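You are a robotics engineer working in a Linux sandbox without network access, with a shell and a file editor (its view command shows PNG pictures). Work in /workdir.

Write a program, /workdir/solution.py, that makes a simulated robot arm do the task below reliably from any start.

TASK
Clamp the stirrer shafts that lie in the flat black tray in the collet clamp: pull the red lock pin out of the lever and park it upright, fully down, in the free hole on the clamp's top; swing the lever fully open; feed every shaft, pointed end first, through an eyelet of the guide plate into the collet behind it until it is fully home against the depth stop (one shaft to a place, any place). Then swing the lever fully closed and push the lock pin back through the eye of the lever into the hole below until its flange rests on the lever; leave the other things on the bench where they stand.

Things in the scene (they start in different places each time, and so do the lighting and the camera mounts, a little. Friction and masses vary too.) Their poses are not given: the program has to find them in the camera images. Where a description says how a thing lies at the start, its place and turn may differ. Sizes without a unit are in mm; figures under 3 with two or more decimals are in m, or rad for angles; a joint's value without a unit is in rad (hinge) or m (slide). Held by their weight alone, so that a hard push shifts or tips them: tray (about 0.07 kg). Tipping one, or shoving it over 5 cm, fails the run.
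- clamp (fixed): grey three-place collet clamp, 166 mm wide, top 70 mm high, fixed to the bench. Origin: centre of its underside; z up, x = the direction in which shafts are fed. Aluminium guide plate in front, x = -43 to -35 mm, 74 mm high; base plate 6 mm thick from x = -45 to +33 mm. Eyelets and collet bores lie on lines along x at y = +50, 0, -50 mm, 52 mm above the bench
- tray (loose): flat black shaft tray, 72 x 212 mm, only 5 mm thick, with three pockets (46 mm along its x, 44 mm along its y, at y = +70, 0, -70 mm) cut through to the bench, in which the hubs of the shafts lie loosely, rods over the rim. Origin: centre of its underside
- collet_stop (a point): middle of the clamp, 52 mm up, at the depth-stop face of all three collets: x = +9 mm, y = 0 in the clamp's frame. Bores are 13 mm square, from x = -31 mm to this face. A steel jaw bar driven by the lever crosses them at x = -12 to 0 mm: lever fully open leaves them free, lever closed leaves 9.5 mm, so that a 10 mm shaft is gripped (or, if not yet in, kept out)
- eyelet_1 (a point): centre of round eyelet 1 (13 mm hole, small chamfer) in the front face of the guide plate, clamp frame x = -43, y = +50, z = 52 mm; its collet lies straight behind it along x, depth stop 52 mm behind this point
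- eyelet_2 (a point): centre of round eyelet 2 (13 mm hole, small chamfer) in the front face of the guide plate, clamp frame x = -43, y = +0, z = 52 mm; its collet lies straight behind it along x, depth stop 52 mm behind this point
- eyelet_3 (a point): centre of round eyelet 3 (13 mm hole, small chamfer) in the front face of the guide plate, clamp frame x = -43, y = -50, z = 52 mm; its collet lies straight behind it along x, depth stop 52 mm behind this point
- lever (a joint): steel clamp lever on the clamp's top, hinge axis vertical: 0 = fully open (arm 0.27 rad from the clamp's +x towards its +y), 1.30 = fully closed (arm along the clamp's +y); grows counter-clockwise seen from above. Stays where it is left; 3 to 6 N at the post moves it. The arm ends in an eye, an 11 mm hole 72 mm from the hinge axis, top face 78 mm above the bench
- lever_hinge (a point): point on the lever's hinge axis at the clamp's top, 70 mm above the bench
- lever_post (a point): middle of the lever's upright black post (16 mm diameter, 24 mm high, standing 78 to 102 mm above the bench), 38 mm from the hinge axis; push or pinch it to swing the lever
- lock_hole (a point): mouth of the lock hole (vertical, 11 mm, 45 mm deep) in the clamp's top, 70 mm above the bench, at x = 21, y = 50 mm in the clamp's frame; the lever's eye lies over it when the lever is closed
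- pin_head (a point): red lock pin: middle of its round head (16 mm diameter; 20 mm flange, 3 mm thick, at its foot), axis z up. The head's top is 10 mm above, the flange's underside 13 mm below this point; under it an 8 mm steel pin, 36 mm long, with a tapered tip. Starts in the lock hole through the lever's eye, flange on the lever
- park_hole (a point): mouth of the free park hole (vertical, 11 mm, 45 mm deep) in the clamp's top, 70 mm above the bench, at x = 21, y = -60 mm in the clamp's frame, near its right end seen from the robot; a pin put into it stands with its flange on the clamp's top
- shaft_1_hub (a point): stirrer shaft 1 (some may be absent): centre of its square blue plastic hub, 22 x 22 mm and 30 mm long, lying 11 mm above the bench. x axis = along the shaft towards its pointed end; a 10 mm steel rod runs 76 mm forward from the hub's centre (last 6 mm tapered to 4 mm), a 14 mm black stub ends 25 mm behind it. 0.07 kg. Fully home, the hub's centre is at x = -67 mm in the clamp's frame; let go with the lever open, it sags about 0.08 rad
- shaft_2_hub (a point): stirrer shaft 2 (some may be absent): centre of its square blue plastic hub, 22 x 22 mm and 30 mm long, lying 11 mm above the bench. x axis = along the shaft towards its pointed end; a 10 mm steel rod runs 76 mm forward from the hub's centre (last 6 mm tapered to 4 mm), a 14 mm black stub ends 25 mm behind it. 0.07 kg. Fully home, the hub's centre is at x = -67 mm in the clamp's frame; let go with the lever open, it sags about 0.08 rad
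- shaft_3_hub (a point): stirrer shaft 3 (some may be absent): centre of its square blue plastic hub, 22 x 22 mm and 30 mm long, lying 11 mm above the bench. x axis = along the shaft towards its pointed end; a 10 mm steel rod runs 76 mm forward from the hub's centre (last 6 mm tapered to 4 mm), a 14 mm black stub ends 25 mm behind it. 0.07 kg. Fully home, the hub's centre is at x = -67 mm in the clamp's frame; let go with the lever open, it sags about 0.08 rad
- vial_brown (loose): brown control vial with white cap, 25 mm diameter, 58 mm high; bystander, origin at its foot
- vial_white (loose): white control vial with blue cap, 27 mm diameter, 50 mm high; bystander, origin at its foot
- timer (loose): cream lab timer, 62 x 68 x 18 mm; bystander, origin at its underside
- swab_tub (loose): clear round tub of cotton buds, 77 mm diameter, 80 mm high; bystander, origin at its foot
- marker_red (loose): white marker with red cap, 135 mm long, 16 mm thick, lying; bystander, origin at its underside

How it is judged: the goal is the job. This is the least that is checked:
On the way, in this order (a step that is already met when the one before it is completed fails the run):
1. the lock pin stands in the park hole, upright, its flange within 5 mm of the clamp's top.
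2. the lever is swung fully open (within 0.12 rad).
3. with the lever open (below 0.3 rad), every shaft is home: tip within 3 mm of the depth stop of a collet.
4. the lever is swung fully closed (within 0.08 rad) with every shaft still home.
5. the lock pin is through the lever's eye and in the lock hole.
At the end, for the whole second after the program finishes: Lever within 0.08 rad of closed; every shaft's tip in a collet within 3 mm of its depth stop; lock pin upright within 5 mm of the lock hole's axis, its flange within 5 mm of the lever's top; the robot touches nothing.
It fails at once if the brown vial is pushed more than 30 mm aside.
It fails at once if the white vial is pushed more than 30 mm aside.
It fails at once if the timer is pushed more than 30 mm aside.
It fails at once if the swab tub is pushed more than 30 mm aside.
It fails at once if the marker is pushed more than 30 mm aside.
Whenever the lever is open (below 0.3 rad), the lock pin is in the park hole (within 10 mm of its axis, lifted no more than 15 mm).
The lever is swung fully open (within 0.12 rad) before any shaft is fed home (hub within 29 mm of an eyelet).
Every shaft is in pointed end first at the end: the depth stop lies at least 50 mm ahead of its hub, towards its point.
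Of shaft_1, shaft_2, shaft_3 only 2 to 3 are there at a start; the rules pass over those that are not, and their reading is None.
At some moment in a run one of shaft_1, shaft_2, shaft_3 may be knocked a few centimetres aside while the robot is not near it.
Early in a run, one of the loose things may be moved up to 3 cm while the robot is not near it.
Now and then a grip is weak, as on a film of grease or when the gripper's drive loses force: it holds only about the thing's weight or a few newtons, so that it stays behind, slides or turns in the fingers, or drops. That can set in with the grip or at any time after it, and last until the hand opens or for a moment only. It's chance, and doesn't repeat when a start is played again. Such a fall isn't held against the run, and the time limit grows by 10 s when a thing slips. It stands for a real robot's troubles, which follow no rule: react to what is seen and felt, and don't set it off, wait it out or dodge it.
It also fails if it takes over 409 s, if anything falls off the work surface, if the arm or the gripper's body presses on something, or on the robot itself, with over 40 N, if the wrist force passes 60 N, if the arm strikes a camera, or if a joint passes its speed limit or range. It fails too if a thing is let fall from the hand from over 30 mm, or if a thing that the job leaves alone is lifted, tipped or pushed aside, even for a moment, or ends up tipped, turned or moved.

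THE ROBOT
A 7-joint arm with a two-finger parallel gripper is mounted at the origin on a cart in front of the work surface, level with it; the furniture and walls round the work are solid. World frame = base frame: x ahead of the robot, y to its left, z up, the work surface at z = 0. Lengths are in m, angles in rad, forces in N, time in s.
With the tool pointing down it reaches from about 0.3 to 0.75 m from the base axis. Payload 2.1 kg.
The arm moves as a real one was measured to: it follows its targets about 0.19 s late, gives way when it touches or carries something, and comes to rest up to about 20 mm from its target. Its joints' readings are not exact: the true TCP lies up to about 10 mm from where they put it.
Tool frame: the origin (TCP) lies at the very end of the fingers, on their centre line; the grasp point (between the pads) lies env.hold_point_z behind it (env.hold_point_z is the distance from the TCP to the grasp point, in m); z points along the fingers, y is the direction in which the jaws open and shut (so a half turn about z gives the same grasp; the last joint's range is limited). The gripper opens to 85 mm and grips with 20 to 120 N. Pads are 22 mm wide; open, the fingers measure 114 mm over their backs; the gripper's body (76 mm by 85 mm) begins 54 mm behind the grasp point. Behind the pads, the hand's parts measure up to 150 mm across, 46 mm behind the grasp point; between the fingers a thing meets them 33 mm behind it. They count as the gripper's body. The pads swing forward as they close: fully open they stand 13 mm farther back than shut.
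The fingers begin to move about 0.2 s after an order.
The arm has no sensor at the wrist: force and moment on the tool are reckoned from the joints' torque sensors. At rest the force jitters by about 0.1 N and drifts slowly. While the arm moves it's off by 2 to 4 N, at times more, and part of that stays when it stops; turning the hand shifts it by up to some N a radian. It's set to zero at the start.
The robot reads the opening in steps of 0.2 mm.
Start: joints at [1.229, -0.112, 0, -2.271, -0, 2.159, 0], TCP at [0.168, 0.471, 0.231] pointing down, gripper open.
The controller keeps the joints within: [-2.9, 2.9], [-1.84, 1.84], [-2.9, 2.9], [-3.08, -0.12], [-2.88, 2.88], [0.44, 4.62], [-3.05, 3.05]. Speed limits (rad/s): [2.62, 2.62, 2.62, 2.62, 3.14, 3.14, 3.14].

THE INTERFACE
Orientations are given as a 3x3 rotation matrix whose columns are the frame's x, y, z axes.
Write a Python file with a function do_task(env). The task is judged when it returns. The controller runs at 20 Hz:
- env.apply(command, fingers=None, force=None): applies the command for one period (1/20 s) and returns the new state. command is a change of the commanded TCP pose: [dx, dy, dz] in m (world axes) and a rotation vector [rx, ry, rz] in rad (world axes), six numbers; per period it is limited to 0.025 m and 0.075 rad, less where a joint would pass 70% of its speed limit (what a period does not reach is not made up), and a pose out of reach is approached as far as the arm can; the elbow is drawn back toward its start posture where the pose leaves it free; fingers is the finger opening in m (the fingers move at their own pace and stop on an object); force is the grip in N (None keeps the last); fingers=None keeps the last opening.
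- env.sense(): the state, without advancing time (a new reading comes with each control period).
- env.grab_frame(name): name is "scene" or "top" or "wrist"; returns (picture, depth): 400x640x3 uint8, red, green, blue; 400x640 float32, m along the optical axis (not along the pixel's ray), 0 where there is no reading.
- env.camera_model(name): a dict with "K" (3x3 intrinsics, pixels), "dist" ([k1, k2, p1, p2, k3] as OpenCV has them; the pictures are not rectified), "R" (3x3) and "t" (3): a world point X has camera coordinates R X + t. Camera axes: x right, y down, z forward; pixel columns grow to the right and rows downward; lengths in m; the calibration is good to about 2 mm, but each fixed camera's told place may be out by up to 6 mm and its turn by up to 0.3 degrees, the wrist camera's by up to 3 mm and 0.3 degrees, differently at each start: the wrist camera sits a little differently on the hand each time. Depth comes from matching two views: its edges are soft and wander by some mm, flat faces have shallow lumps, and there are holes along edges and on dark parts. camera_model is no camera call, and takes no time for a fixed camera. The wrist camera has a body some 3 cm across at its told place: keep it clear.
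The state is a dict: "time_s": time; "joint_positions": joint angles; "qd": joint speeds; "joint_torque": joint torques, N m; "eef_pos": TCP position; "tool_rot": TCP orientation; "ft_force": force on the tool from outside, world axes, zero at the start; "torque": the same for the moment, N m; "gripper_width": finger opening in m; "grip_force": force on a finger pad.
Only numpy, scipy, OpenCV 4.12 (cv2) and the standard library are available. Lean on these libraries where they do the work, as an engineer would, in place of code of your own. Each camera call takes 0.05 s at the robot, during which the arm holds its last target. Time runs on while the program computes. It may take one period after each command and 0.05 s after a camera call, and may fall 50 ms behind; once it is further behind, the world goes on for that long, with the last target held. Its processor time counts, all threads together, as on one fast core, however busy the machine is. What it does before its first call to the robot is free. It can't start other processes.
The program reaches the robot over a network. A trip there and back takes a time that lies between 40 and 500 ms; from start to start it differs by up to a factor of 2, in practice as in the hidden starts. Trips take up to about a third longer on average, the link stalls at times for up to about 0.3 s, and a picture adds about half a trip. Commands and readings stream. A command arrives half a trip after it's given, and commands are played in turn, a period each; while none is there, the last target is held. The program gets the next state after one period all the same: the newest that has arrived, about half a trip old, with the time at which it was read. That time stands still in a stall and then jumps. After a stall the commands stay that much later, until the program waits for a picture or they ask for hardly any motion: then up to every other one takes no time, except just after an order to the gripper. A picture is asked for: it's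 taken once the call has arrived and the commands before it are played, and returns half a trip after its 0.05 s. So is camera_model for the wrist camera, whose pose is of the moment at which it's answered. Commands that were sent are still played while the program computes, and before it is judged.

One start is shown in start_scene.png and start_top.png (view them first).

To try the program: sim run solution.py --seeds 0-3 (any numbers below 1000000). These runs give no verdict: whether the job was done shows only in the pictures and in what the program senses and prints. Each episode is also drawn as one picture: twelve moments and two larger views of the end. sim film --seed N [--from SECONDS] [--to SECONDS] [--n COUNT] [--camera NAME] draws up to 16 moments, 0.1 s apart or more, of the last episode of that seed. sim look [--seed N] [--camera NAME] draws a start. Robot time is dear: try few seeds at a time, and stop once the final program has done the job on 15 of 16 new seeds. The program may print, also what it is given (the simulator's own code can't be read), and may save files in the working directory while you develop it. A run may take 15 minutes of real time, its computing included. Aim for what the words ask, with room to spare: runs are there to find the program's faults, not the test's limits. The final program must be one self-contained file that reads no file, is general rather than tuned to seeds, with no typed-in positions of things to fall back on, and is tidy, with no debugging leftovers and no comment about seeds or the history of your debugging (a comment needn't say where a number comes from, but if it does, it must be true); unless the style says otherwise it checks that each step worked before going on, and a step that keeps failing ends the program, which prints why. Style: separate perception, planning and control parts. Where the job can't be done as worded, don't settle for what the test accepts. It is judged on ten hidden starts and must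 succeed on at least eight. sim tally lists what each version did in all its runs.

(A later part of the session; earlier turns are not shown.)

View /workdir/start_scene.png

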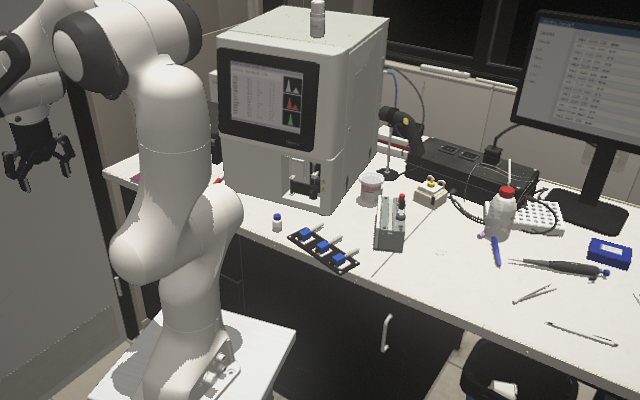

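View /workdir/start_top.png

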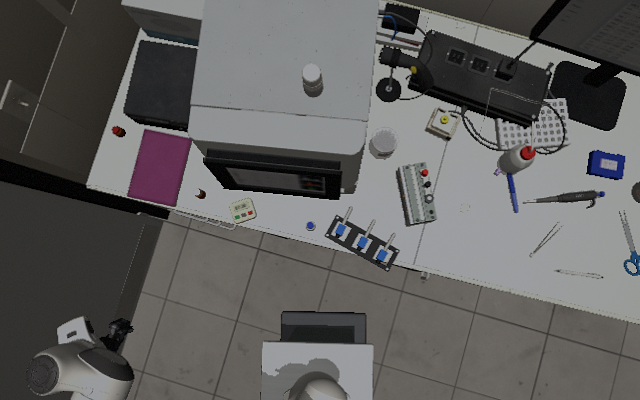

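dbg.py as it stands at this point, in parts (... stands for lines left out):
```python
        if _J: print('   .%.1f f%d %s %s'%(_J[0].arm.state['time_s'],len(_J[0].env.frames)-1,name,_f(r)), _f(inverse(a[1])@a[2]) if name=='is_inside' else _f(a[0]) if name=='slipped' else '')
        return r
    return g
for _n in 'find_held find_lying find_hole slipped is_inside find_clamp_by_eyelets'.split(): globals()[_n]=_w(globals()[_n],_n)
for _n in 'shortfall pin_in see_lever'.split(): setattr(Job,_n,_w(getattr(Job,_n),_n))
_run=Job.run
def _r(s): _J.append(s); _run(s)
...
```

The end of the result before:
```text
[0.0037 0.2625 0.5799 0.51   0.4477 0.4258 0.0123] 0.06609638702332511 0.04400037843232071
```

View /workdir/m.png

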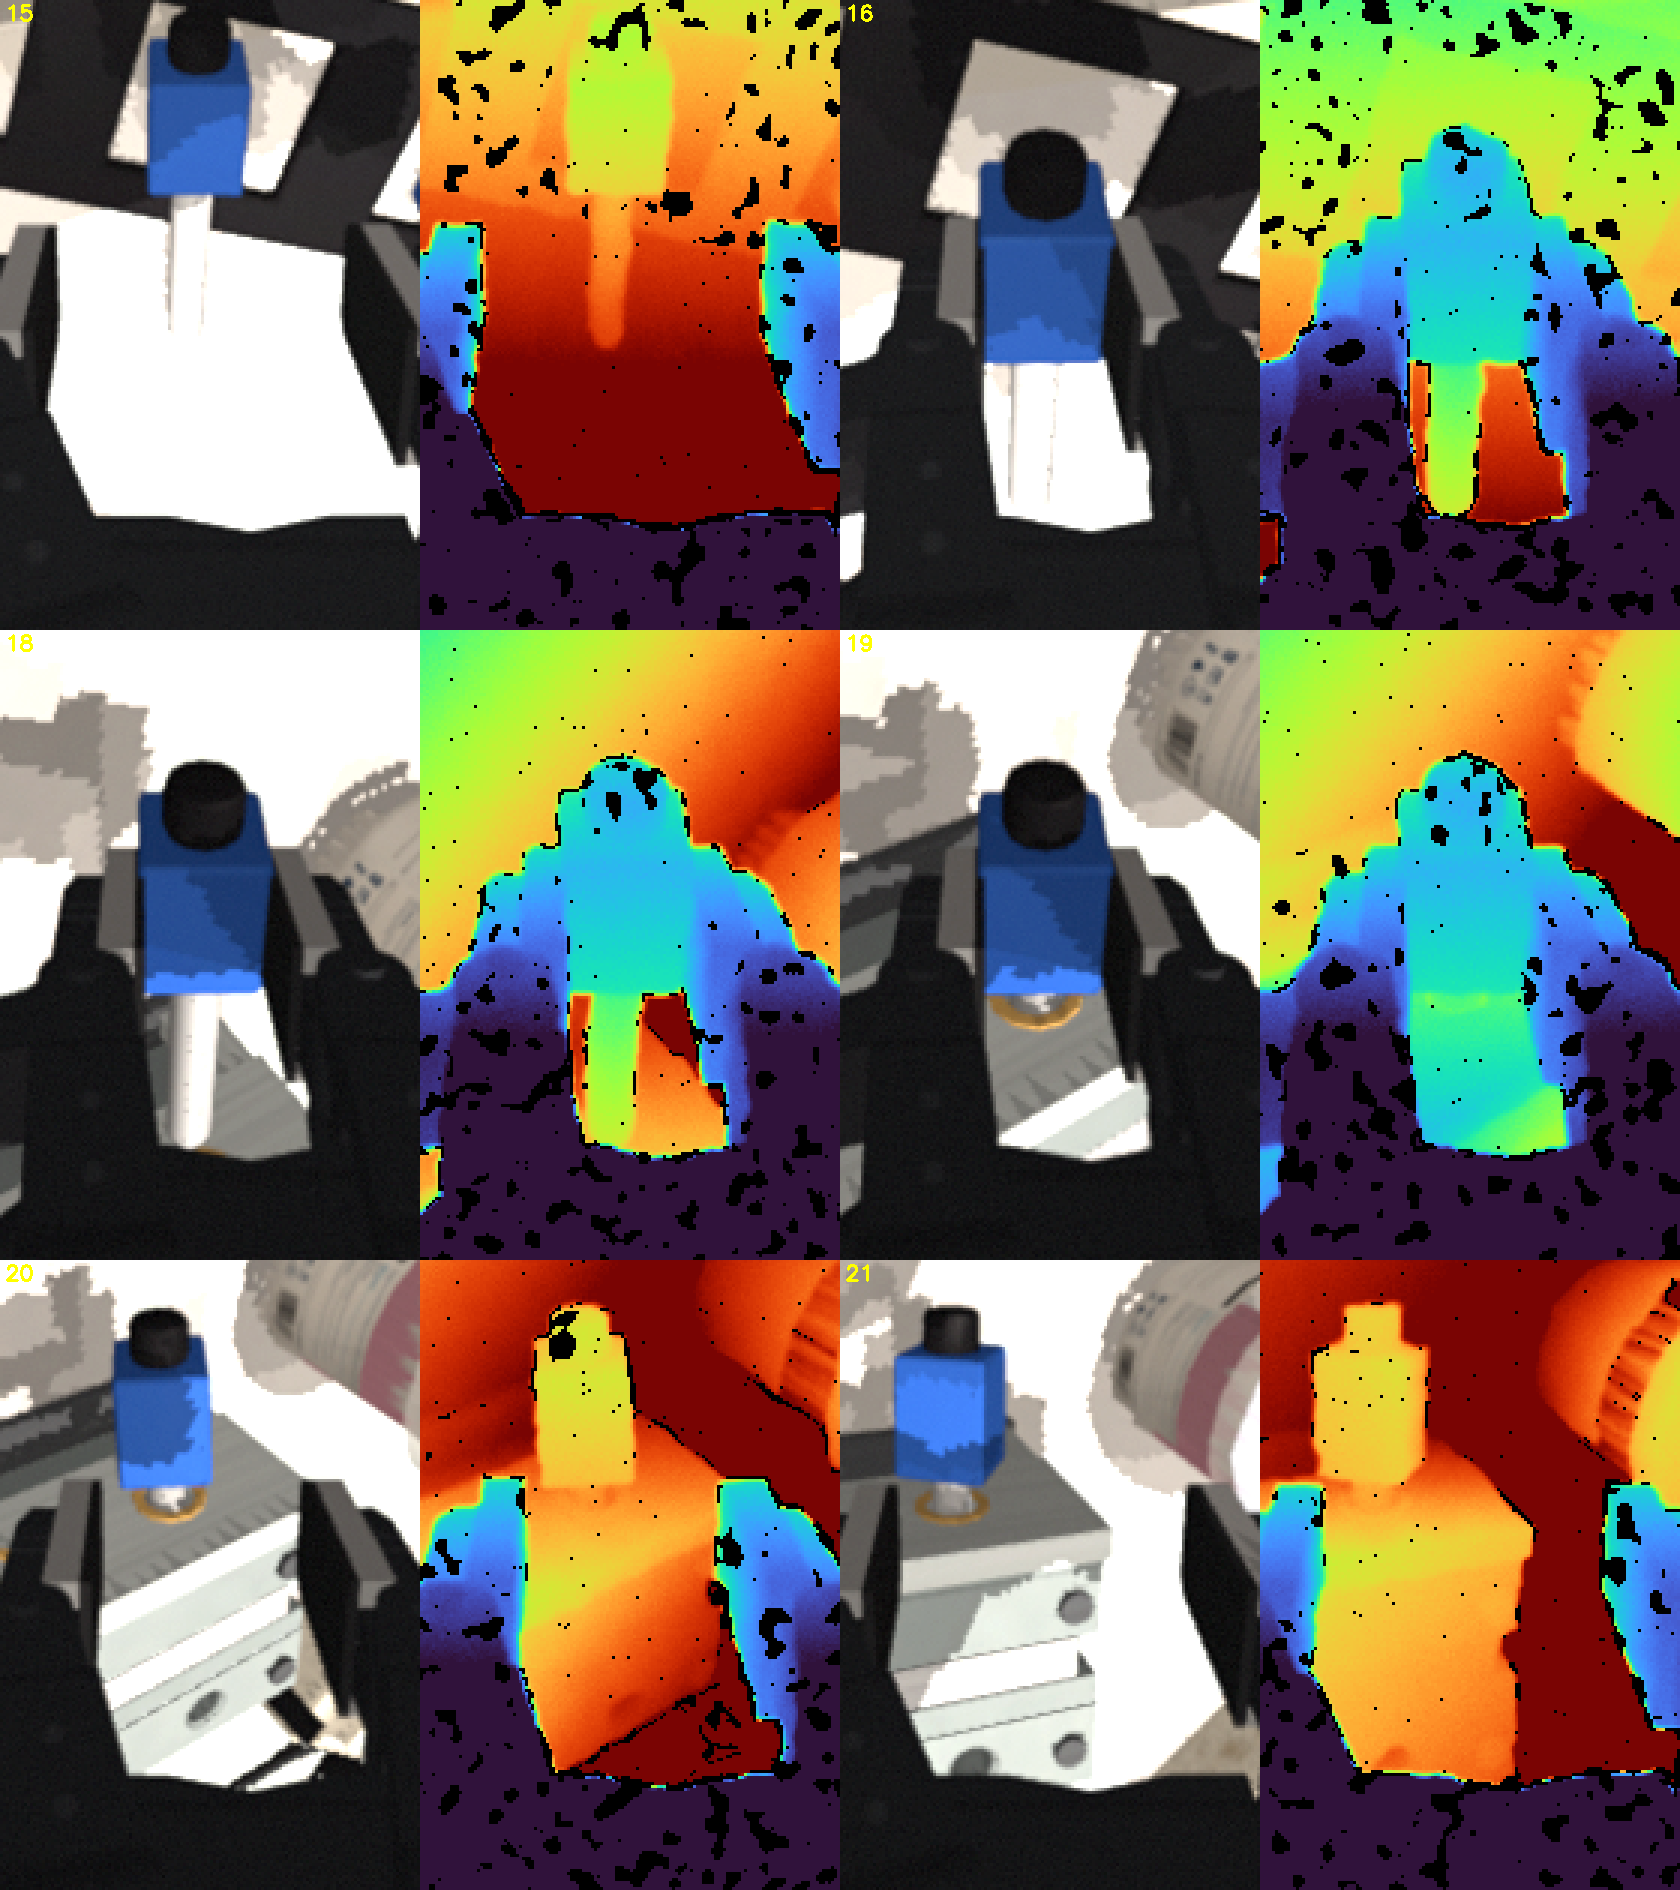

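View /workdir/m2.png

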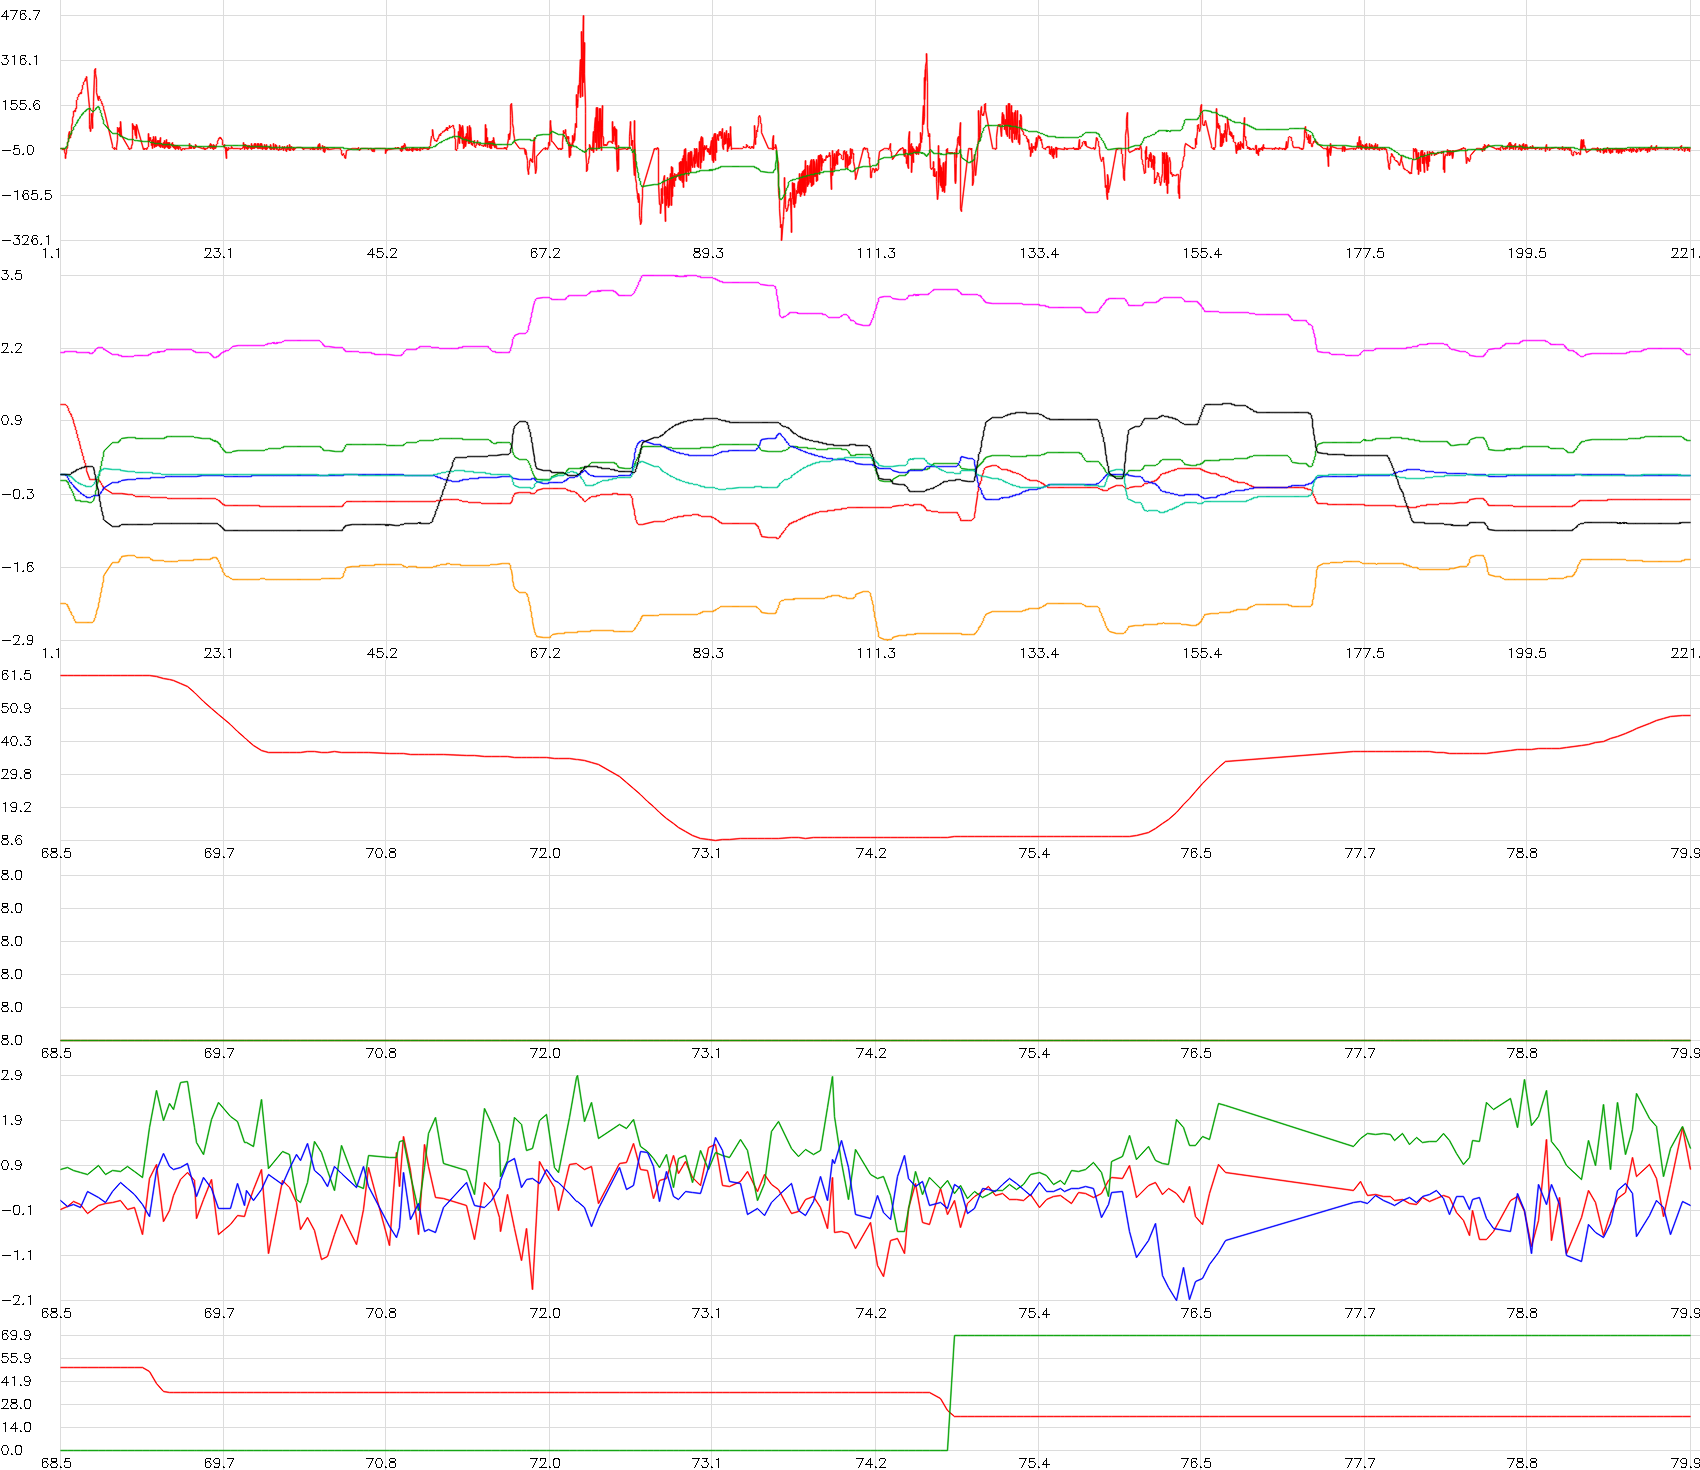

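```bash
cd /workdir; cat > ed.py <<'E'
import glob
def F(n): return glob.glob(f'src/{n}_*.py')[0]
def rep(n,a,b):
    s=open(F(n)).read(); assert a in s,a; open(F(n),'w').write(s.replace(a,b))
def span(n,a,b,new):
    s=open(F(n)).read(); i=s.index(a); j=s.index(b,i+1) if b else len(s); open(F(n),'w').write(s[:i]+new+s[j:])
E
python3 - <<'E'
from ed import *
span(1,"def find_hinge","def fit_clamp",'''def find_hinge(view, clamp):
    """The lever's hinge axis at the clamp's top, from the round cap that stands on it."""
    level = 0.0825
    cap = morph((view.height > level) & (view.height < level + 0.006), cv2.MORPH_CLOSE)
    centre = find_disc(view, morph(cap, cv2.MORPH_OPEN, 7), level, 0.012, transform(clamp, HINGE), 0.015)
    return None if centre is None else centre + (CLAMP_TOP - level) * view.up


def find_lever_angle(view, clamp):
    """The lever's angle, from the top of its black post and, more finely, from its empty eye."""
    def angle_of(point):
        return bearing(transform(inverse(clamp), point) - HINGE) - LEVER_OPEN_BEARING

    top = (view.hsv[..., 2] < 90) & ((np.abs(view.height - POST_TOP) < 0.004) | ~view.valid)
    top = morph(morph(top & ~view.coloured(Pin.hue), cv2.MORPH_CLOSE), cv2.MORPH_OPEN, 7)
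    post = find_disc(view, top, POST_TOP, 0.016, transform(clamp, on_lever(LEVER_CLOSED / 2, POST_RADIUS)), 0.033)
    if post is None:
        return None
    eye = find_hole(view, clamp, on_lever(angle_of(post), EYE_RADIUS), reach=0.008)
    return angle_of(post if eye is None else eye)


''')
span(1,"def clamp_distance","def find_disc","")
rep(0,"def joint_frames",'''def clamp_distance(clamp, points):
    """Signed distance to the clamp's block."""
    middle = [(CLAMP_BACK + CLAMP_FRONT) / 2, 0, 0]
    half = [(CLAMP_BACK - CLAMP_FRONT) / 2, CLAMP_HALF_WIDTH, PLATE_TOP]
    return box_distance(transform(inverse(clamp), points) - middle, half)


def on_lever(angle, radius, height=LEVER_TOP):
    """A place along the lever's arm, in the clamp's frame."""
    return HINGE * [1, 1, 0] + turn((angle + LEVER_OPEN_BEARING) * Z) @ [radius, 0, height]


def joint_frames''')
rep(0,"POST_RADIUS, LEVER_OPEN_BEARING, LEVER_CLOSED = 0.038, 0.27, 1.30","POST_RADIUS, EYE_RADIUS, LEVER_OPEN_BEARING, LEVER_CLOSED = 0.038, 0.072, 0.27, 1.30")
rep(2,"post_place(angle) * [1, 1, 0] + height * Z","on_lever(angle, POST_RADIUS, height)")
rep(1,"def find_lying",'''def find_shortfall(view, clamp, eyelet):
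    """How far the shaft in an eyelet is from the depth stop, or None if none is seen there."""
    local = view.points_in(clamp)
    on_plate = view.valid & (np.abs(local - [CLAMP_FRONT, eyelet[1], 0.05]) < [0.005, 0.028, 0.018]).all(axis=-1)
    plate = np.median(local[on_plate][:, 0]) if on_plate.sum() > 100 else CLAMP_FRONT
    for blob in handles(view, Shaft):
        centre = handle_centre(view, Shaft, blob)
        offset = transform(inverse(clamp), centre) - eyelet
        if norm(offset[1:]) < 0.02 and -Shaft.tip < offset[0] < 0:
            for roll in (0.2, 0.7):
                guess = pose(centre, clamp[:3, :3] @ turn(roll * X))
                shaft = fit_part(view, Shaft, blob, guess, np.eye(3), use_rod=False)
                if shaft is not None:
                    return plate + BORE_DEPTH - Shaft.tip - (inverse(clamp) @ shaft)[0, 3]
    return None


def find_lying''')
rep(3,"        sliding = np.clip(np.linalg.pinv(at_tool) @ twist / self.SLIDING_SPEED, -1, 1)\n","""        drift = self.ELBOW_PULL * (self.start_joints - self.state["joint_positions"])
        speeds = drift + np.linalg.pinv(at_tool) @ (twist - at_tool @ drift)
        sliding = np.clip(speeds / self.SLIDING_SPEED, -1, 1)
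""")
rep(3,"    TRIM_GAIN =","    ELBOW_PULL = 0.6 * np.array([0, 1, 1, 1, 1, 1, 0])\n    TRIM_GAIN =")
rep(3,"SLIDING_SPEED = 0.01","SLIDING_SPEED = 0.02")
rep(3,"        self.reference = self.tool\n","        self.start_joints = self.state[\"joint_positions\"]\n        self.reference = self.tool\n")
rep(4,"(15, 20, 25, 30, 8, 0, -10)","(0, 4, 8, 12, 18, 25, -8, -16)")
span(4,"    def release","    def lay_down",'''    def release(self, width, away=Z):
        """Open the fingers a little wider than a thing's width and withdraw."""
        self.arm.dwell(0.3, quiet=True)
        self.arm.work_fingers(width + 0.018, 20)
        self.arm.move(shifted(self.arm.reference, 0.05 * away), 0.06, free=False)

''')
rep(4,"                    self.release(part)\n","                    self.release(part.width, hole[:3, 2] if part is Shaft else -hole[:3, 0])\n")
rep(4,"self.release(part)","self.release(part.width)")
rep(4,"self.release(Pin)","self.release(POST_WIDTH)")
rep(4,"set_fingers(0.032)","set_fingers(2 * POST_WIDTH)")
rep(0,"BORE_DEPTH = 0.052","BORE_DEPTH, POST_WIDTH = 0.052, 0.016")
rep(1,"POST_TOP, 0.016, transform(clamp, on_lever(LEVER_CLOSED / 2, POST_RADIUS)), 0.033)","POST_TOP, POST_WIDTH, midway, 0.033)")
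rep(1,"    post = find_disc","    midway = transform(clamp, on_lever(LEVER_CLOSED / 2, POST_RADIUS))\n    post = find_disc")
span(4,"    def locate_front","            if front is not None",'''    def look_at_front(self, nearer=0.0):
        return self.look_from(self.planner.lookout(self.top @ hand_pose([nearer - 0.06, -0.01, SAFE_HEIGHT], 0)), 0.085)

    def locate_front(self):
        for attempt in range(self.ATTEMPTS):
            front = find_clamp_by_eyelets(self.look_at_front(0.008 * attempt), self.top)
''')
span(4,"        lookouts = [hand_pose([hint[0], hint[1], 0.09]","        raise StepFailed(f\"no {part.name} is",'''        low = clamp_distance(self.top, hint * [1, 1, 0]) > 0.07
        spots = [(hint, 0.1 if low else SAFE_HEIGHT), (feed_side, 0.18), (self.tray, 0.16),
                 (transform(self.top, [0.07, 0, 0]), 0.18)]
        for spot, height in spots:
            view = self.look_from(self.planner.lookout(hand_pose([*spot[:2], height], bearing(spot))), 0.085)
            lying = self.nearest_lying(view, part, hint)
            if lying is not None:
                return lying, view
''')
rep(2,"    def grasp(self",'''    def lookout(self, tool):
        """A pose to look from: the given one, drawn towards the base as far as is needed for room."""
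        inwards = -tool[:3, 3] * [1, 1, 0] / norm(tool[:2, 3])
        options = [shifted(tool, step * inwards) for step in np.arange(0, 0.13, 0.015)]
        chosen = self.choose(options, lambda option: [option])
        if chosen is None:
            raise StepFailed("the hand has no room to look from")
        return chosen

    def grasp(self''')
rep(2,"[0, -0.04, -0.07, 0.025]","[0, -0.045, -0.07, 0.025]");rep(2,"[0, 0.04, -0.07, 0.025]","[0, 0.045, -0.07, 0.025]")
span(4,"    def shortfall","    def ensure_home","")
rep(4,"self.shortfall(eyelet, view)","find_shortfall(view, self.front, eyelet)")
span(4,"            view = self.look_from(shifted(home","        raise StepFailed(\"a shaft sticks","            view = self.look_at_front()\n")
rep(4,"short < 0.002","short < self.HOME_TOLERANCE")
rep(4,"    PIN_DEPTH =","    HOME_TOLERANCE = 0.0016\n    PIN_DEPTH =")
rep(4,"        self.swing_lever(LEVER_CLOSED)\n",'''        for _ in range(2):
            view = self.look_at_front()
            if not all(self.ensure_home(eyelet, view) for eyelet in self.filled):
                raise StepFailed("a shaft is no longer in its eyelet")
            self.swing_lever(LEVER_CLOSED)
            view = self.look_at_front()
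            shortfalls = [find_shortfall(view, self.front, eyelet) for eyelet in self.filled]
            if all(short is not None and short < 1.5 * self.HOME_TOLERANCE for short in shortfalls):
                return
            self.say("a shaft moved while the lever closed: opening it again")
            self.swing_lever(0.0)
        raise StepFailed("the shafts don't stay home when the lever is closed")
''')
E
sed -i "s/'shortfall pin_in/'pin_in/; s/find_hole slipped is_inside/find_shortfall find_hole is_inside/" dbg.py
python3 -c "
from v import *
for n,fs in((218656650,(1,2,3,4,5)),(219136312,(1,8,9,10,11,12,34,35,36,37))):
  o,c,V=views(n)
  for i in fs:
    v=V(i);c2=shifted(c,np.array([.008,-.006,0]));h=find_hinge(v,c2);print(h,find_lever_angle(v,v.bench_frame(h,bearing(c[:,0]))@pose(-HINGE*[1,1,0])))
fr=find_clamp_by_eyelets(V(13),c)
for i in(20,21,27,33,34,35,36,37):print(i,[find_shortfall(V(i),fr,e) for e in EYELETS])
"; sh go.sh 4,1,6,14
```

```text
[ 0.5208 -0.3502  0.0743] 1.2611947755994832
[ 0.5204 -0.3509  0.0744] 1.2490241847490196
[ 0.5212 -0.3501  0.0745] 1.2404284174444493
[ 0.5208 -0.3505  0.0746] 1.238373902263192
[ 0.5209 -0.3509  0.0746] 1.2530733613128244
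[ 0.5791 -0.3351  0.0759] 1.2754231527501525
[ 0.5791 -0.3354  0.076 ] 1.2706553218059584
[ 0.579  -0.336   0.0761] 1.2842356253499871
[ 0.5784 -0.336   0.076 ] 1.2774528353816748
[ 0.5789 -0.3361  0.0761] 1.2721896955126204
[ 0.5791 -0.3366  0.0757] -0.011822196668298035
[ 0.5794 -0.3362  0.0757] -0.011301775370843814
[ 0.5789 -0.3363  0.0757] -0.0011332454777058243
[ 0.5791 -0.337   0.0756] 0.00355889189498243
[ 0.579  -0.3363  0.0761] 1.2788888122882645
20 [np.float64(0.0001533920209288997), None, None]
21 [np.float64(-0.001663200022671174), None, None]
27 [np.float64(-0.001047950475781212), np.float64(-0.0002708268375460898), None]
33 [np.float64(-0.0007929871356554541), np.float64(-0.00039221176283354975), np.float64(-0.0002239483598226455)]
34 [np.float64(-0.0029492059309244034), np.float64(-0.002657371593348057), np.float64(-0.002309571457091375)]
35 [np.float64(-0.0029406759745745914), np.float64(-0.0033628795782028043), np.float64(-0.0028986493813573655)]
36 [np.float64(-0.0027200606361236224), np.float64(-0.0025956432890935077), np.float64(-0.0021590927125699766)]
37 [np.float64(-0.0033322244761224695), np.float64(-0.0023010950062412605), np.float64(-0.0022548479349161488)]
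seed 4: ran (341.04 s, 2.67 s of it while the program computed)
  peaks (forces smoothed over 0.04 s; joint_speed as a share of its limit): {'wrist_N': 15.07, 'joint_speed': 0.45}
  printed:
       0.0 s  found the clamp and 3 shafts
       .7.8 f1 find_hole [ 483.4 -355.2   73.6] 
       .10.1 f2 find_hole [ 483.3 -356.1   74.2] 
       .12.1 f3 pin_in [591.1 -340.5 96.5 | -39.2 -89.1 -0.7] 0.0004 
       .19.9 f4 find_held [0.5 0.4 -4.5 | -180.0 90.1 -0.0] 
       .24.7 f5 find_held [0.4 0.1 -4.6 | -180.0 90.1 -0.0] 
       .33.8 f6 is_inside True [-13.4 -1.7 0.5 | -0.3 2.2 -0.0]
       .38.5 f7 pin_in [483.9 -358.6 87.8 | -39.2 -89.1 -0.7] 0.0003 
      38.5 s  the lock pin is parked
       .40.7 f8 find_hole [ 590.5 -342.1   83.3] 
       .40.7 f8 see_lever [539.7 -328.2 4.5 | -81.5 1.0 0.5] 1.2789 
       .55.8 f9 find_hole [ 549.1 -415.2   83.5] 
       .55.8 f9 see_lever [539.3 -327.8 4.1 | -81.5 1.0 0.2] 0.0039 
      55.8 s  the lever is open (0.00 rad)
       .58.2 f10 find_clamp_by_eyelets [539.7 -326.9 5.8 | -81.4 0.8 0.4] 
       .61.7 f11 find_lying [469.4 -125.3 14.2 | -24.5 0.6 1.5] [486.0 -60.5 13.8 | -31.3 -0.9 -0.7] [444.2 -190.3 14.8 | -14.8 0.5 -0.7] 
       .63.8 f12 find_lying [442.8 -189.5 14.4 | -15.7 0.8 0.3] 
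       .71.6 f13 find_held [0.0 0.3 -0.2 | -0.0 0.7 -0.0] 
       .75.2 f14 find_held None 
       .76.5 f15 find_held None 
      76.5 s  laying the shaft down to grip it afresh
       .80.2 f16 find_held None 
       .89.7 f17 find_lying [487.1 -59.2 13.9 | -32.2 -1.0 3.3] [469.0 -129.3 14.3 | -10.9 0.6 2.5] 
       .92.0 f18 find_lying [487.5 -55.5 12.4 | -116.9 130.2 -3.2] [469.4 -128.2 14.4 | -11.3 0.7 0.6] 
       .100.0 f19 find_held [0.1 0.1 -4.3 | 0.0 0.1 -0.0] 
       .103.6 f20 find_held [0.5 0.3 -4.1 | -0.0 -0.3 0.0] 
     111.9 s  the shaft didn't go in: backing off
       .115.2 f22 find_held [0.5 0.5 -4.3 | 0.0 -0.0 0.0] 
     124.3 s  the shaft didn't go in: backing off
       .127.5 f24 find_held [0.8 0.3 -4.2 | 0.0 -0.2 -0.0] 
     137.3 s  the shaft didn't go in: backing off
       .140.6 f26 find_held [0.9 0.3 -4.3 | 0.0 -0.0 0.0] 
     149.8 s  the shaft didn't go in: backing off
       .153.0 f28 find_held [0.4 0.3 -4.2 | 0.0 -0.0 -0.0] 
     161.2 s  the shaft didn't go in: backing off
       .164.4 f30 find_held [0.9 0.4 -4.2 | 0.0 -0.0 -0.0] 
     164.4 s  laying the shaft down to grip it afresh
       .168.0 f31 find_held None 
       .177.5 f32 find_lying [486.2 -62.2 13.7 | -23.8 -0.8 3.7] [536.2 -169.2 37.6 | -11.0 0.7 -0.4] 
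       .179.6 f33 find_lying [486.6 -60.9 13.9 | -24.2 -0.8 5.2] [536.3 -169.0 37.4 | -11.2 0.7 -0.8] 
       .187.5 f34 find_held [-0.6 0.0 -3.3 | -0.0 3.6 -0.0] 
       .191.2 f35 find_held [2.9 0.2 -3.2 | -0.0 3.9 0.0] 
       .200.8 f36 is_inside True [-25.8 -0.5 -0.2 | 0.1 -0.2 -0.4]
       .204.9 f37 find_shortfall 0.0013 
     204.9 s  shaft 1 of 3 is home
       .208.5 f38 find_lying [484.8 -61.3 14.5 | -23.3 -0.8 2.0] 
       .210.7 f39 find_lying [486.2 -57.8 14.8 | -23.2 -0.8 -0.5] 
       .218.7 f40 find_held [-1.9 0.5 -1.7 | -0.0 13.7 -0.0] 
       .226.2 f41 find_held [-2.0 0.5 -1.6 | 0.0 13.7 0.0] 
       .236.5 f42 is_inside True [-25.8 -0.1 -1.0 | 0.3 -0.4 -0.3]
       .240.6 f43 find_shortfall -0.0007 
     240.6 s  shaft 2 of 3 is home
       .244.5 f44 find_lying  
       .247.3 f45 find_lying  
       .249.8 f46 find_lying [542.8 -172.6 16.8 | -12.9 0.8 -1.6] 
       .252.5 f47 find_lying [544.8 -169.2 15.3 | -13.4 0.6 1.3] 
       .260.8 f48 find_held [-0.8 0.2 0.4 | 0.0 21.5 -0.0] 
       .264.4 f49 find_held [-0.9 0.3 0.3 | 0.0 21.6 -0.0] 
       .275.8 f50 is_inside True [-26.1 2.1 -2.1 | -0.2 -1.0 0.3]
       .280.1 f51 find_shortfall -0.0010 
     280.1 s  shaft 3 of 3 is home
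       .282.5 f52 find_shortfall 0.0005 
       .282.5 f52 find_shortfall -0.0017 
       .282.5 f52 find_shortfall -0.0001 
       .285.0 f53 find_hole [ 549.1 -415.3   83.5] 
       .285.0 f53 see_lever [539.7 -327.6 4.1 | -81.5 1.0 0.2] -0.0028 
       .299.7 f54 find_hole [ 590.3 -341.1   83.2] 
       .299.7 f54 see_lever [539.3 -328.5 4.5 | -81.5 1.0 0.5] 1.2950 
     299.7 s  the lever is closed (1.30 rad)
       .303.8 f55 find_shortfall 0.0009 
       .303.8 f55 find_shortfall -0.0021 
       .303.8 f55 find_shortfall -0.0016 
       .308.2 f56 find_hole [ 590.5 -340.6   83.2] 
       .310.8 f57 pin_in [483.8 -358.4 87.8 | -39.2 -89.1 -0.7] 0.0004 
       .319.9 f58 find_held [-0.2 0.1 -5.1 | 0.0 89.9 -0.0] 
       .324.8 f59 find_held [-0.2 0.6 -5.0 | -0.0 89.9 0.0] 
       .333.9 f60 is_inside True [-13.4 -0.7 1.5 | -0.3 1.7 0.1]
       .338.5 f61 pin_in [592.1 -341.4 96.5 | -39.2 -89.1 -0.7] 0.0002 
     338.5 s  the lever is locked: done
    saved /workdir/d/r219987796.pkl
seed 1: ran (165.09 s, 1.32 s of it while the program computed)
  peaks (forces smoothed over 0.04 s; joint_speed as a share of its limit): {'wrist_N': 11.43, 'joint_speed': 0.31}
  printed:
       0.0 s  found the clamp and 2 shafts
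       .7.4 f1 find_hole [ 563.4 -353.9   77.3] 
       .9.3 f2 find_hole [ 563.6 -353.8   77.4] 
       .11.1 f3 pin_in [657.6 -297.8 99.2 | -42.9 -89.0 -1.0] 0.0003 
       .18.1 f4 find_held [0.2 2.1 -2.9 | -180.0 90.1 0.0] 
       .22.9 f5 find_held [0.3 2.2 -3.0 | -180.0 90.1 0.0] 
       .31.5 f6 is_inside True [-13.5 -1.8 0.7 | -0.3 1.7 -0.0]
       .35.9 f7 pin_in [564.9 -355.6 90.8 | -42.9 -89.0 -1.0] 0.0006 
      35.9 s  the lock pin is parked
       .37.9 f8 find_hole [ 657.1 -300.    85.9] 
       .37.9 f8 see_lever [605.1 -307.0 7.3 | -59.1 1.1 0.2] 1.2828 
       .52.2 f9 find_hole [ 644.3 -385.5   86.5] 
       .52.2 f9 see_lever [601.9 -309.1 6.8 | -59.1 1.1 -0.0] 0.0031 
      52.2 s  the lever is open (0.00 rad)
       .54.6 f10 find_clamp_by_eyelets [601.1 -307.9 8.6 | -59.2 1.0 0.1] 
       .57.1 f11 find_lying [410.9 -203.3 16.7 | -22.4 0.7 0.1] [447.3 -157.2 16.4 | -32.7 0.7 2.3] 
       .58.9 f12 find_lying [409.9 -202.0 16.6 | -22.5 1.0 0.7] 
       .66.5 f13 find_held [-0.5 2.3 -4.8 | -0.0 -0.4 0.0] 
       .69.2 f14 find_held [-0.3 2.6 -4.8 | -0.0 -0.2 0.0] 
       .77.3 f15 is_inside True [-23.9 -0.4 -0.8 | -0.3 0.3 -0.5]
       .81.0 f16 find_shortfall 0.0003 
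      81.0 s  shaft 1 of 2 is home
       .83.9 f17 find_lying [447.7 -155.5 17.1 | -31.9 1.0 -0.3] 
       .85.9 f18 find_lying [448.8 -155.6 16.7 | -32.4 1.1 1.2] 
       .93.3 f19 find_held [-1.7 2.4 -4.6 | -0.0 -0.3 0.0] 
       .95.6 f20 find_held [-1.4 2.5 -4.6 | -0.0 -0.0 -0.0] 
       .104.1 f21 is_inside True [-23.5 0.2 -1.2 | -0.3 0.7 -0.2]
       .107.7 f22 find_shortfall 0.0009 
     107.7 s  shaft 2 of 2 is home
       .109.6 f23 find_shortfall 0.0007 
       .109.6 f23 find_shortfall 0.0013 
       .111.9 f24 find_hole [ 644.3 -385.4   86.4] 
       .111.9 f24 see_lever [601.6 -308.7 6.8 | -59.1 1.1 -0.0] 0.0036 
       .125.9 f25 find_hole [ 656.9 -298.9   85.8] 
       .125.9 f25 see_lever [605.2 -307.5 7.3 | -59.1 1.1 0.2] 1.3043 
     125.9 s  the lever is closed (1.30 rad)
       .129.8 f26 find_shortfall 0.0007 
       .129.8 f26 find_shortfall 0.0011 
       .134.0 f27 find_hole [ 656.6 -298.6   86.1] 
       .136.4 f28 pin_in [564.8 -355.6 90.8 | -42.9 -89.0 -1.0] 0.0006 
       .144.7 f29 find_held [-0.3 2.1 -5.2 | 180.0 90.1 0.0] 
       .149.4 f30 find_held [-0.2 2.0 -5.0 | 180.0 90.1 -0.0] 
       .158.7 f31 is_inside True [-13.4 -0.5 1.0 | -0.4 2.0 0.1]
       .163.1 f32 pin_in [657.8 -299.2 99.3 | -42.9 -89.0 -1.0] 0.0003 
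     163.1 s  the lever is locked: done
    saved /workdir/d/r219613319.pkl
seed 6: ran (203.72 s, 1.84 s of it while the program computed)
  peaks (forces smoothed over 0.04 s; joint_speed as a share of its limit): {'wrist_N': 9.58, 'joint_speed': 0.3}
  printed:
       0.0 s  found the clamp and 2 shafts
       .7.7 f1 find_hole [ 504.2 -344.8   78.7] 
       .9.8 f2 find_hole [ 503.8 -345.6   79. ] 
       .11.7 f3 pin_in [608.4 -315.7 101.0 | -36.4 -89.0 -0.8] 0.0000 
       .19.8 f4 find_held [-1.9 -0.9 24.0 | 180.0 -100.8 -0.0] 
      19.8 s  the lock pin slipped or stayed behind: gripping it afresh
       .25.6 f5 pin_in [608.8 -315.3 101.2 | -36.4 -89.0 -0.8] 0.0001 
       .32.7 f6 find_held [-0.0 -0.0 -5.2 | -180.0 102.2 0.0] 
      32.7 s  the lock pin slipped or stayed behind: gripping it afresh
       .38.6 f7 pin_in [608.9 -315.1 101.4 | -36.4 -89.0 -0.8] 0.0004 
       .46.1 f8 find_held [-0.3 -0.4 -5.1 | -180.0 90.0 -0.0] 
       .51.0 f9 find_held [-0.1 -0.4 -5.2 | -180.0 90.0 0.0] 
       .60.2 f10 is_inside True [-13.4 -2.2 0.3 | -0.3 2.2 -0.0]
       .64.7 f11 pin_in [504.5 -348.0 92.6 | -36.4 -89.0 -0.8] 0.0003 
      64.7 s  the lock pin is parked
       .67.2 f12 find_hole [ 607.5 -316.8   88.1] 
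       .67.2 f12 see_lever [555.7 -310.9 9.4 | -74.1 1.0 0.4] 1.2971 
       .81.7 f13 find_hole [ 577.7 -396.9   88.5] 
       .81.7 f13 see_lever [556.2 -311.3 8.9 | -74.1 1.0 0.2] 0.0075 
      81.7 s  the lever is open (0.01 rad)
       .84.1 f14 find_clamp_by_eyelets [556.2 -310.9 10.6 | -74.0 0.9 0.2] 
       .87.3 f15 find_lying [472.7 -26.2 17.8 | -19.3 -1.0 -0.7] [426.8 -180.6 19.2 | -17.9 0.7 -1.1] 
       .89.2 f16 find_lying [472.5 -24.8 17.7 | -19.5 -0.5 -0.3] [426.9 -179.6 19.0 | -18.2 0.7 0.7] 
       .97.0 f17 find_held [-1.2 -0.6 -4.9 | -0.0 -0.2 -0.0] 
       .100.3 f18 find_held [-1.2 -0.4 -4.9 | -0.0 -0.1 -0.0] 
       .108.3 f19 is_inside True [-24.7 -0.0 -1.3 | -0.7 0.3 -0.5]
       .112.4 f20 find_shortfall -0.0004 
     112.4 s  shaft 1 of 2 is home
       .116.0 f21 find_lying [470.9 -25.3 19.8 | -18.0 -1.0 1.9] 
       .118.2 f22 find_lying [470.4 -24.1 19.5 | -17.8 -1.0 -0.0] 
       .127.5 f23 find_held [-0.9 -0.7 -4.2 | -0.0 5.7 0.0] 
       .130.7 f24 find_held [-0.3 -1.0 -4.3 | -0.0 5.9 -0.0] 
       .140.5 f25 is_inside True [-24.8 -0.7 -1.7 | 0.3 -0.4 -0.5]
       .144.4 f26 find_shortfall -0.0006 
     144.4 s  shaft 2 of 2 is home
       .146.6 f27 find_shortfall -0.0002 
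       .146.6 f27 find_shortfall -0.0001 
       .149.0 f28 find_hole [ 577.8 -397.2   88.5] 
       .149.0 f28 see_lever [556.5 -311.5 8.9 | -74.1 1.0 0.1] 0.0044 
       .163.5 f29 find_hole [ 607.7 -316.6   88. ] 
       .163.5 f29 see_lever [556.1 -311.5 9.3 | -74.1 1.1 0.4] 1.3084 
     163.5 s  the lever is closed (1.31 rad)
       .167.7 f30 find_shortfall -0.0012 
       .167.7 f30 find_shortfall -0.0007 
       .171.8 f31 find_hole [ 607.5 -316.1   88.1] 
       .174.4 f32 pin_in [504.6 -348.1 92.6 | -36.4 -89.0 -0.8] 0.0003 
       .182.7 f33 find_held [0.3 -0.4 -5.1 | -180.0 90.0 0.0] 
       .187.7 f34 find_held [0.3 -0.3 -5.2 | 180.0 90.0 0.0] 
       .197.0 f35 is_inside True [-13.2 -1.1 1.7 | -0.5 1.2 0.1]
       .201.6 f36 pin_in [609.2 -317.0 101.3 | -36.4 -89.0 -0.8] 0.0002 
     201.6 s  the lever is locked: done
    saved /workdir/d/r219705572.pkl
seed 14: ran (171.02 s, 1.65 s of it while the program computed)
  peaks (forces smoothed over 0.04 s; joint_speed as a share of its limit): {'wrist_N': 7.93, 'joint_speed': 0.34}
  printed:
       0.0 s  found the clamp and 2 shafts
       .7.4 f1 find_hole [ 548.5 -363.8   76.9] 
       .9.3 f2 find_hole [ 548.2 -363.5   77. ] 
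       .11.1 f3 pin_in [645.1 -311.3 98.9 | -51.5 -89.0 -1.0] 0.0007 
       .18.1 f4 find_held [0.1 -0.4 -5.4 | 180.0 90.1 0.0] 
       .22.9 f5 find_held [0.1 -0.5 -5.5 | -180.0 90.1 0.0] 
       .31.8 f6 is_inside True [-13.5 -2.2 1.0 | -0.5 2.1 -0.1]
       .36.2 f7 pin_in [549.7 -365.9 90.5 | -51.5 -89.0 -1.0] 0.0009 
      36.2 s  the lock pin is parked
       .38.2 f8 find_hole [ 645.1 -313.2   85.2] 
       .38.2 f8 see_lever [592.0 -318.4 6.7 | -61.4 1.1 0.1] 1.2814 
       .51.9 f9 find_hole [ 632.2 -399.1   85.8] 
       .51.9 f9 see_lever [592.4 -319.9 6.3 | -61.4 1.0 -0.1] -0.0011 
      51.9 s  the lever is open (-0.00 rad)
       .54.2 f10 find_clamp_by_eyelets [591.9 -320.4 8.0 | -61.4 0.8 0.0] 
       .56.7 f11 find_lying [378.9 -188.6 16.3 | -43.1 -1.0 0.0] 
       .58.8 f12 find_lying [378.8 -188.1 16.3 | -42.6 -1.0 -0.1] 
       .65.7 f13 find_held [-1.0 -0.4 -4.1 | 0.0 1.4 -0.0] 
       .68.6 f14 find_held None 
       .69.7 f15 find_held None 
      69.7 s  laying the shaft down to grip it afresh
       .72.5 f16 find_held None 
       .81.6 f17 find_lying [481.9 -99.2 15.9 | -35.3 0.4 2.3] [487.4 -172.1 16.8 | -14.8 0.6 -1.1] 
       .83.5 f18 find_lying [482.7 -98.0 15.7 | -36.5 1.0 3.9] 
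       .91.5 f19 find_held [3.9 -0.7 -4.6 | 0.0 -0.1 -0.0] 
       .94.2 f20 find_held None 
       .95.2 f21 find_held None 
      95.2 s  laying the shaft down to grip it afresh
       .98.2 f22 find_held None 
       .107.0 f23 find_lying [482.3 -99.6 15.9 | -35.4 0.3 0.9] [496.1 -172.6 17.0 | -12.5 0.4 -0.2] 
       .108.9 f24 find_lying [483.0 -97.7 15.8 | -36.8 0.5 5.0] 
       .116.3 f25 find_held [-4.7 -0.4 -5.1 | -0.0 0.0 0.0] 
       .119.1 f26 find_held None 
       .120.2 f27 find_held None 
     120.2 s  laying the shaft down to grip it afresh
       .123.2 f28 find_held None 
       .132.1 f29 find_lying [481.2 -98.0 15.8 | -38.9 0.6 3.1] [481.3 -170.0 16.9 | -16.5 0.3 -0.5] 
       .133.9 f30 find_lying [482.0 -96.8 15.8 | -40.2 0.9 4.3] 
       .140.7 f31 find_held [2.3 -0.6 -5.5 | 0.0 -0.1 -0.0] 
       .143.6 f32 find_held None 
       .144.6 f33 find_held None 
     144.6 s  laying the shaft down to grip it afresh
       .147.5 f34 find_held None 
       .156.5 f35 find_lying [481.4 -98.3 15.9 | -39.0 0.5 2.6] [489.3 -171.5 16.8 | -11.5 0.7 -0.3] 
       .158.3 f36 find_lying [482.0 -96.5 15.8 | -40.6 0.8 4.5] 
       .165.1 f37 find_held None 
     165.1 s  the shaft slipped or stayed behind: gripping it afresh
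    Stopped: a shaft could not be fed home
    saved /workdir/d/r219540006.pkl
seed 1 drawn, picture: /workdir/pics/film_35_1.png
seed 4 drawn, picture: /workdir/pics/film_35_4.png
seed 6 drawn, picture: /workdir/pics/film_35_6.png
seed 14 drawn, picture: /workdir/pics/film_35_14.png
4 run
```

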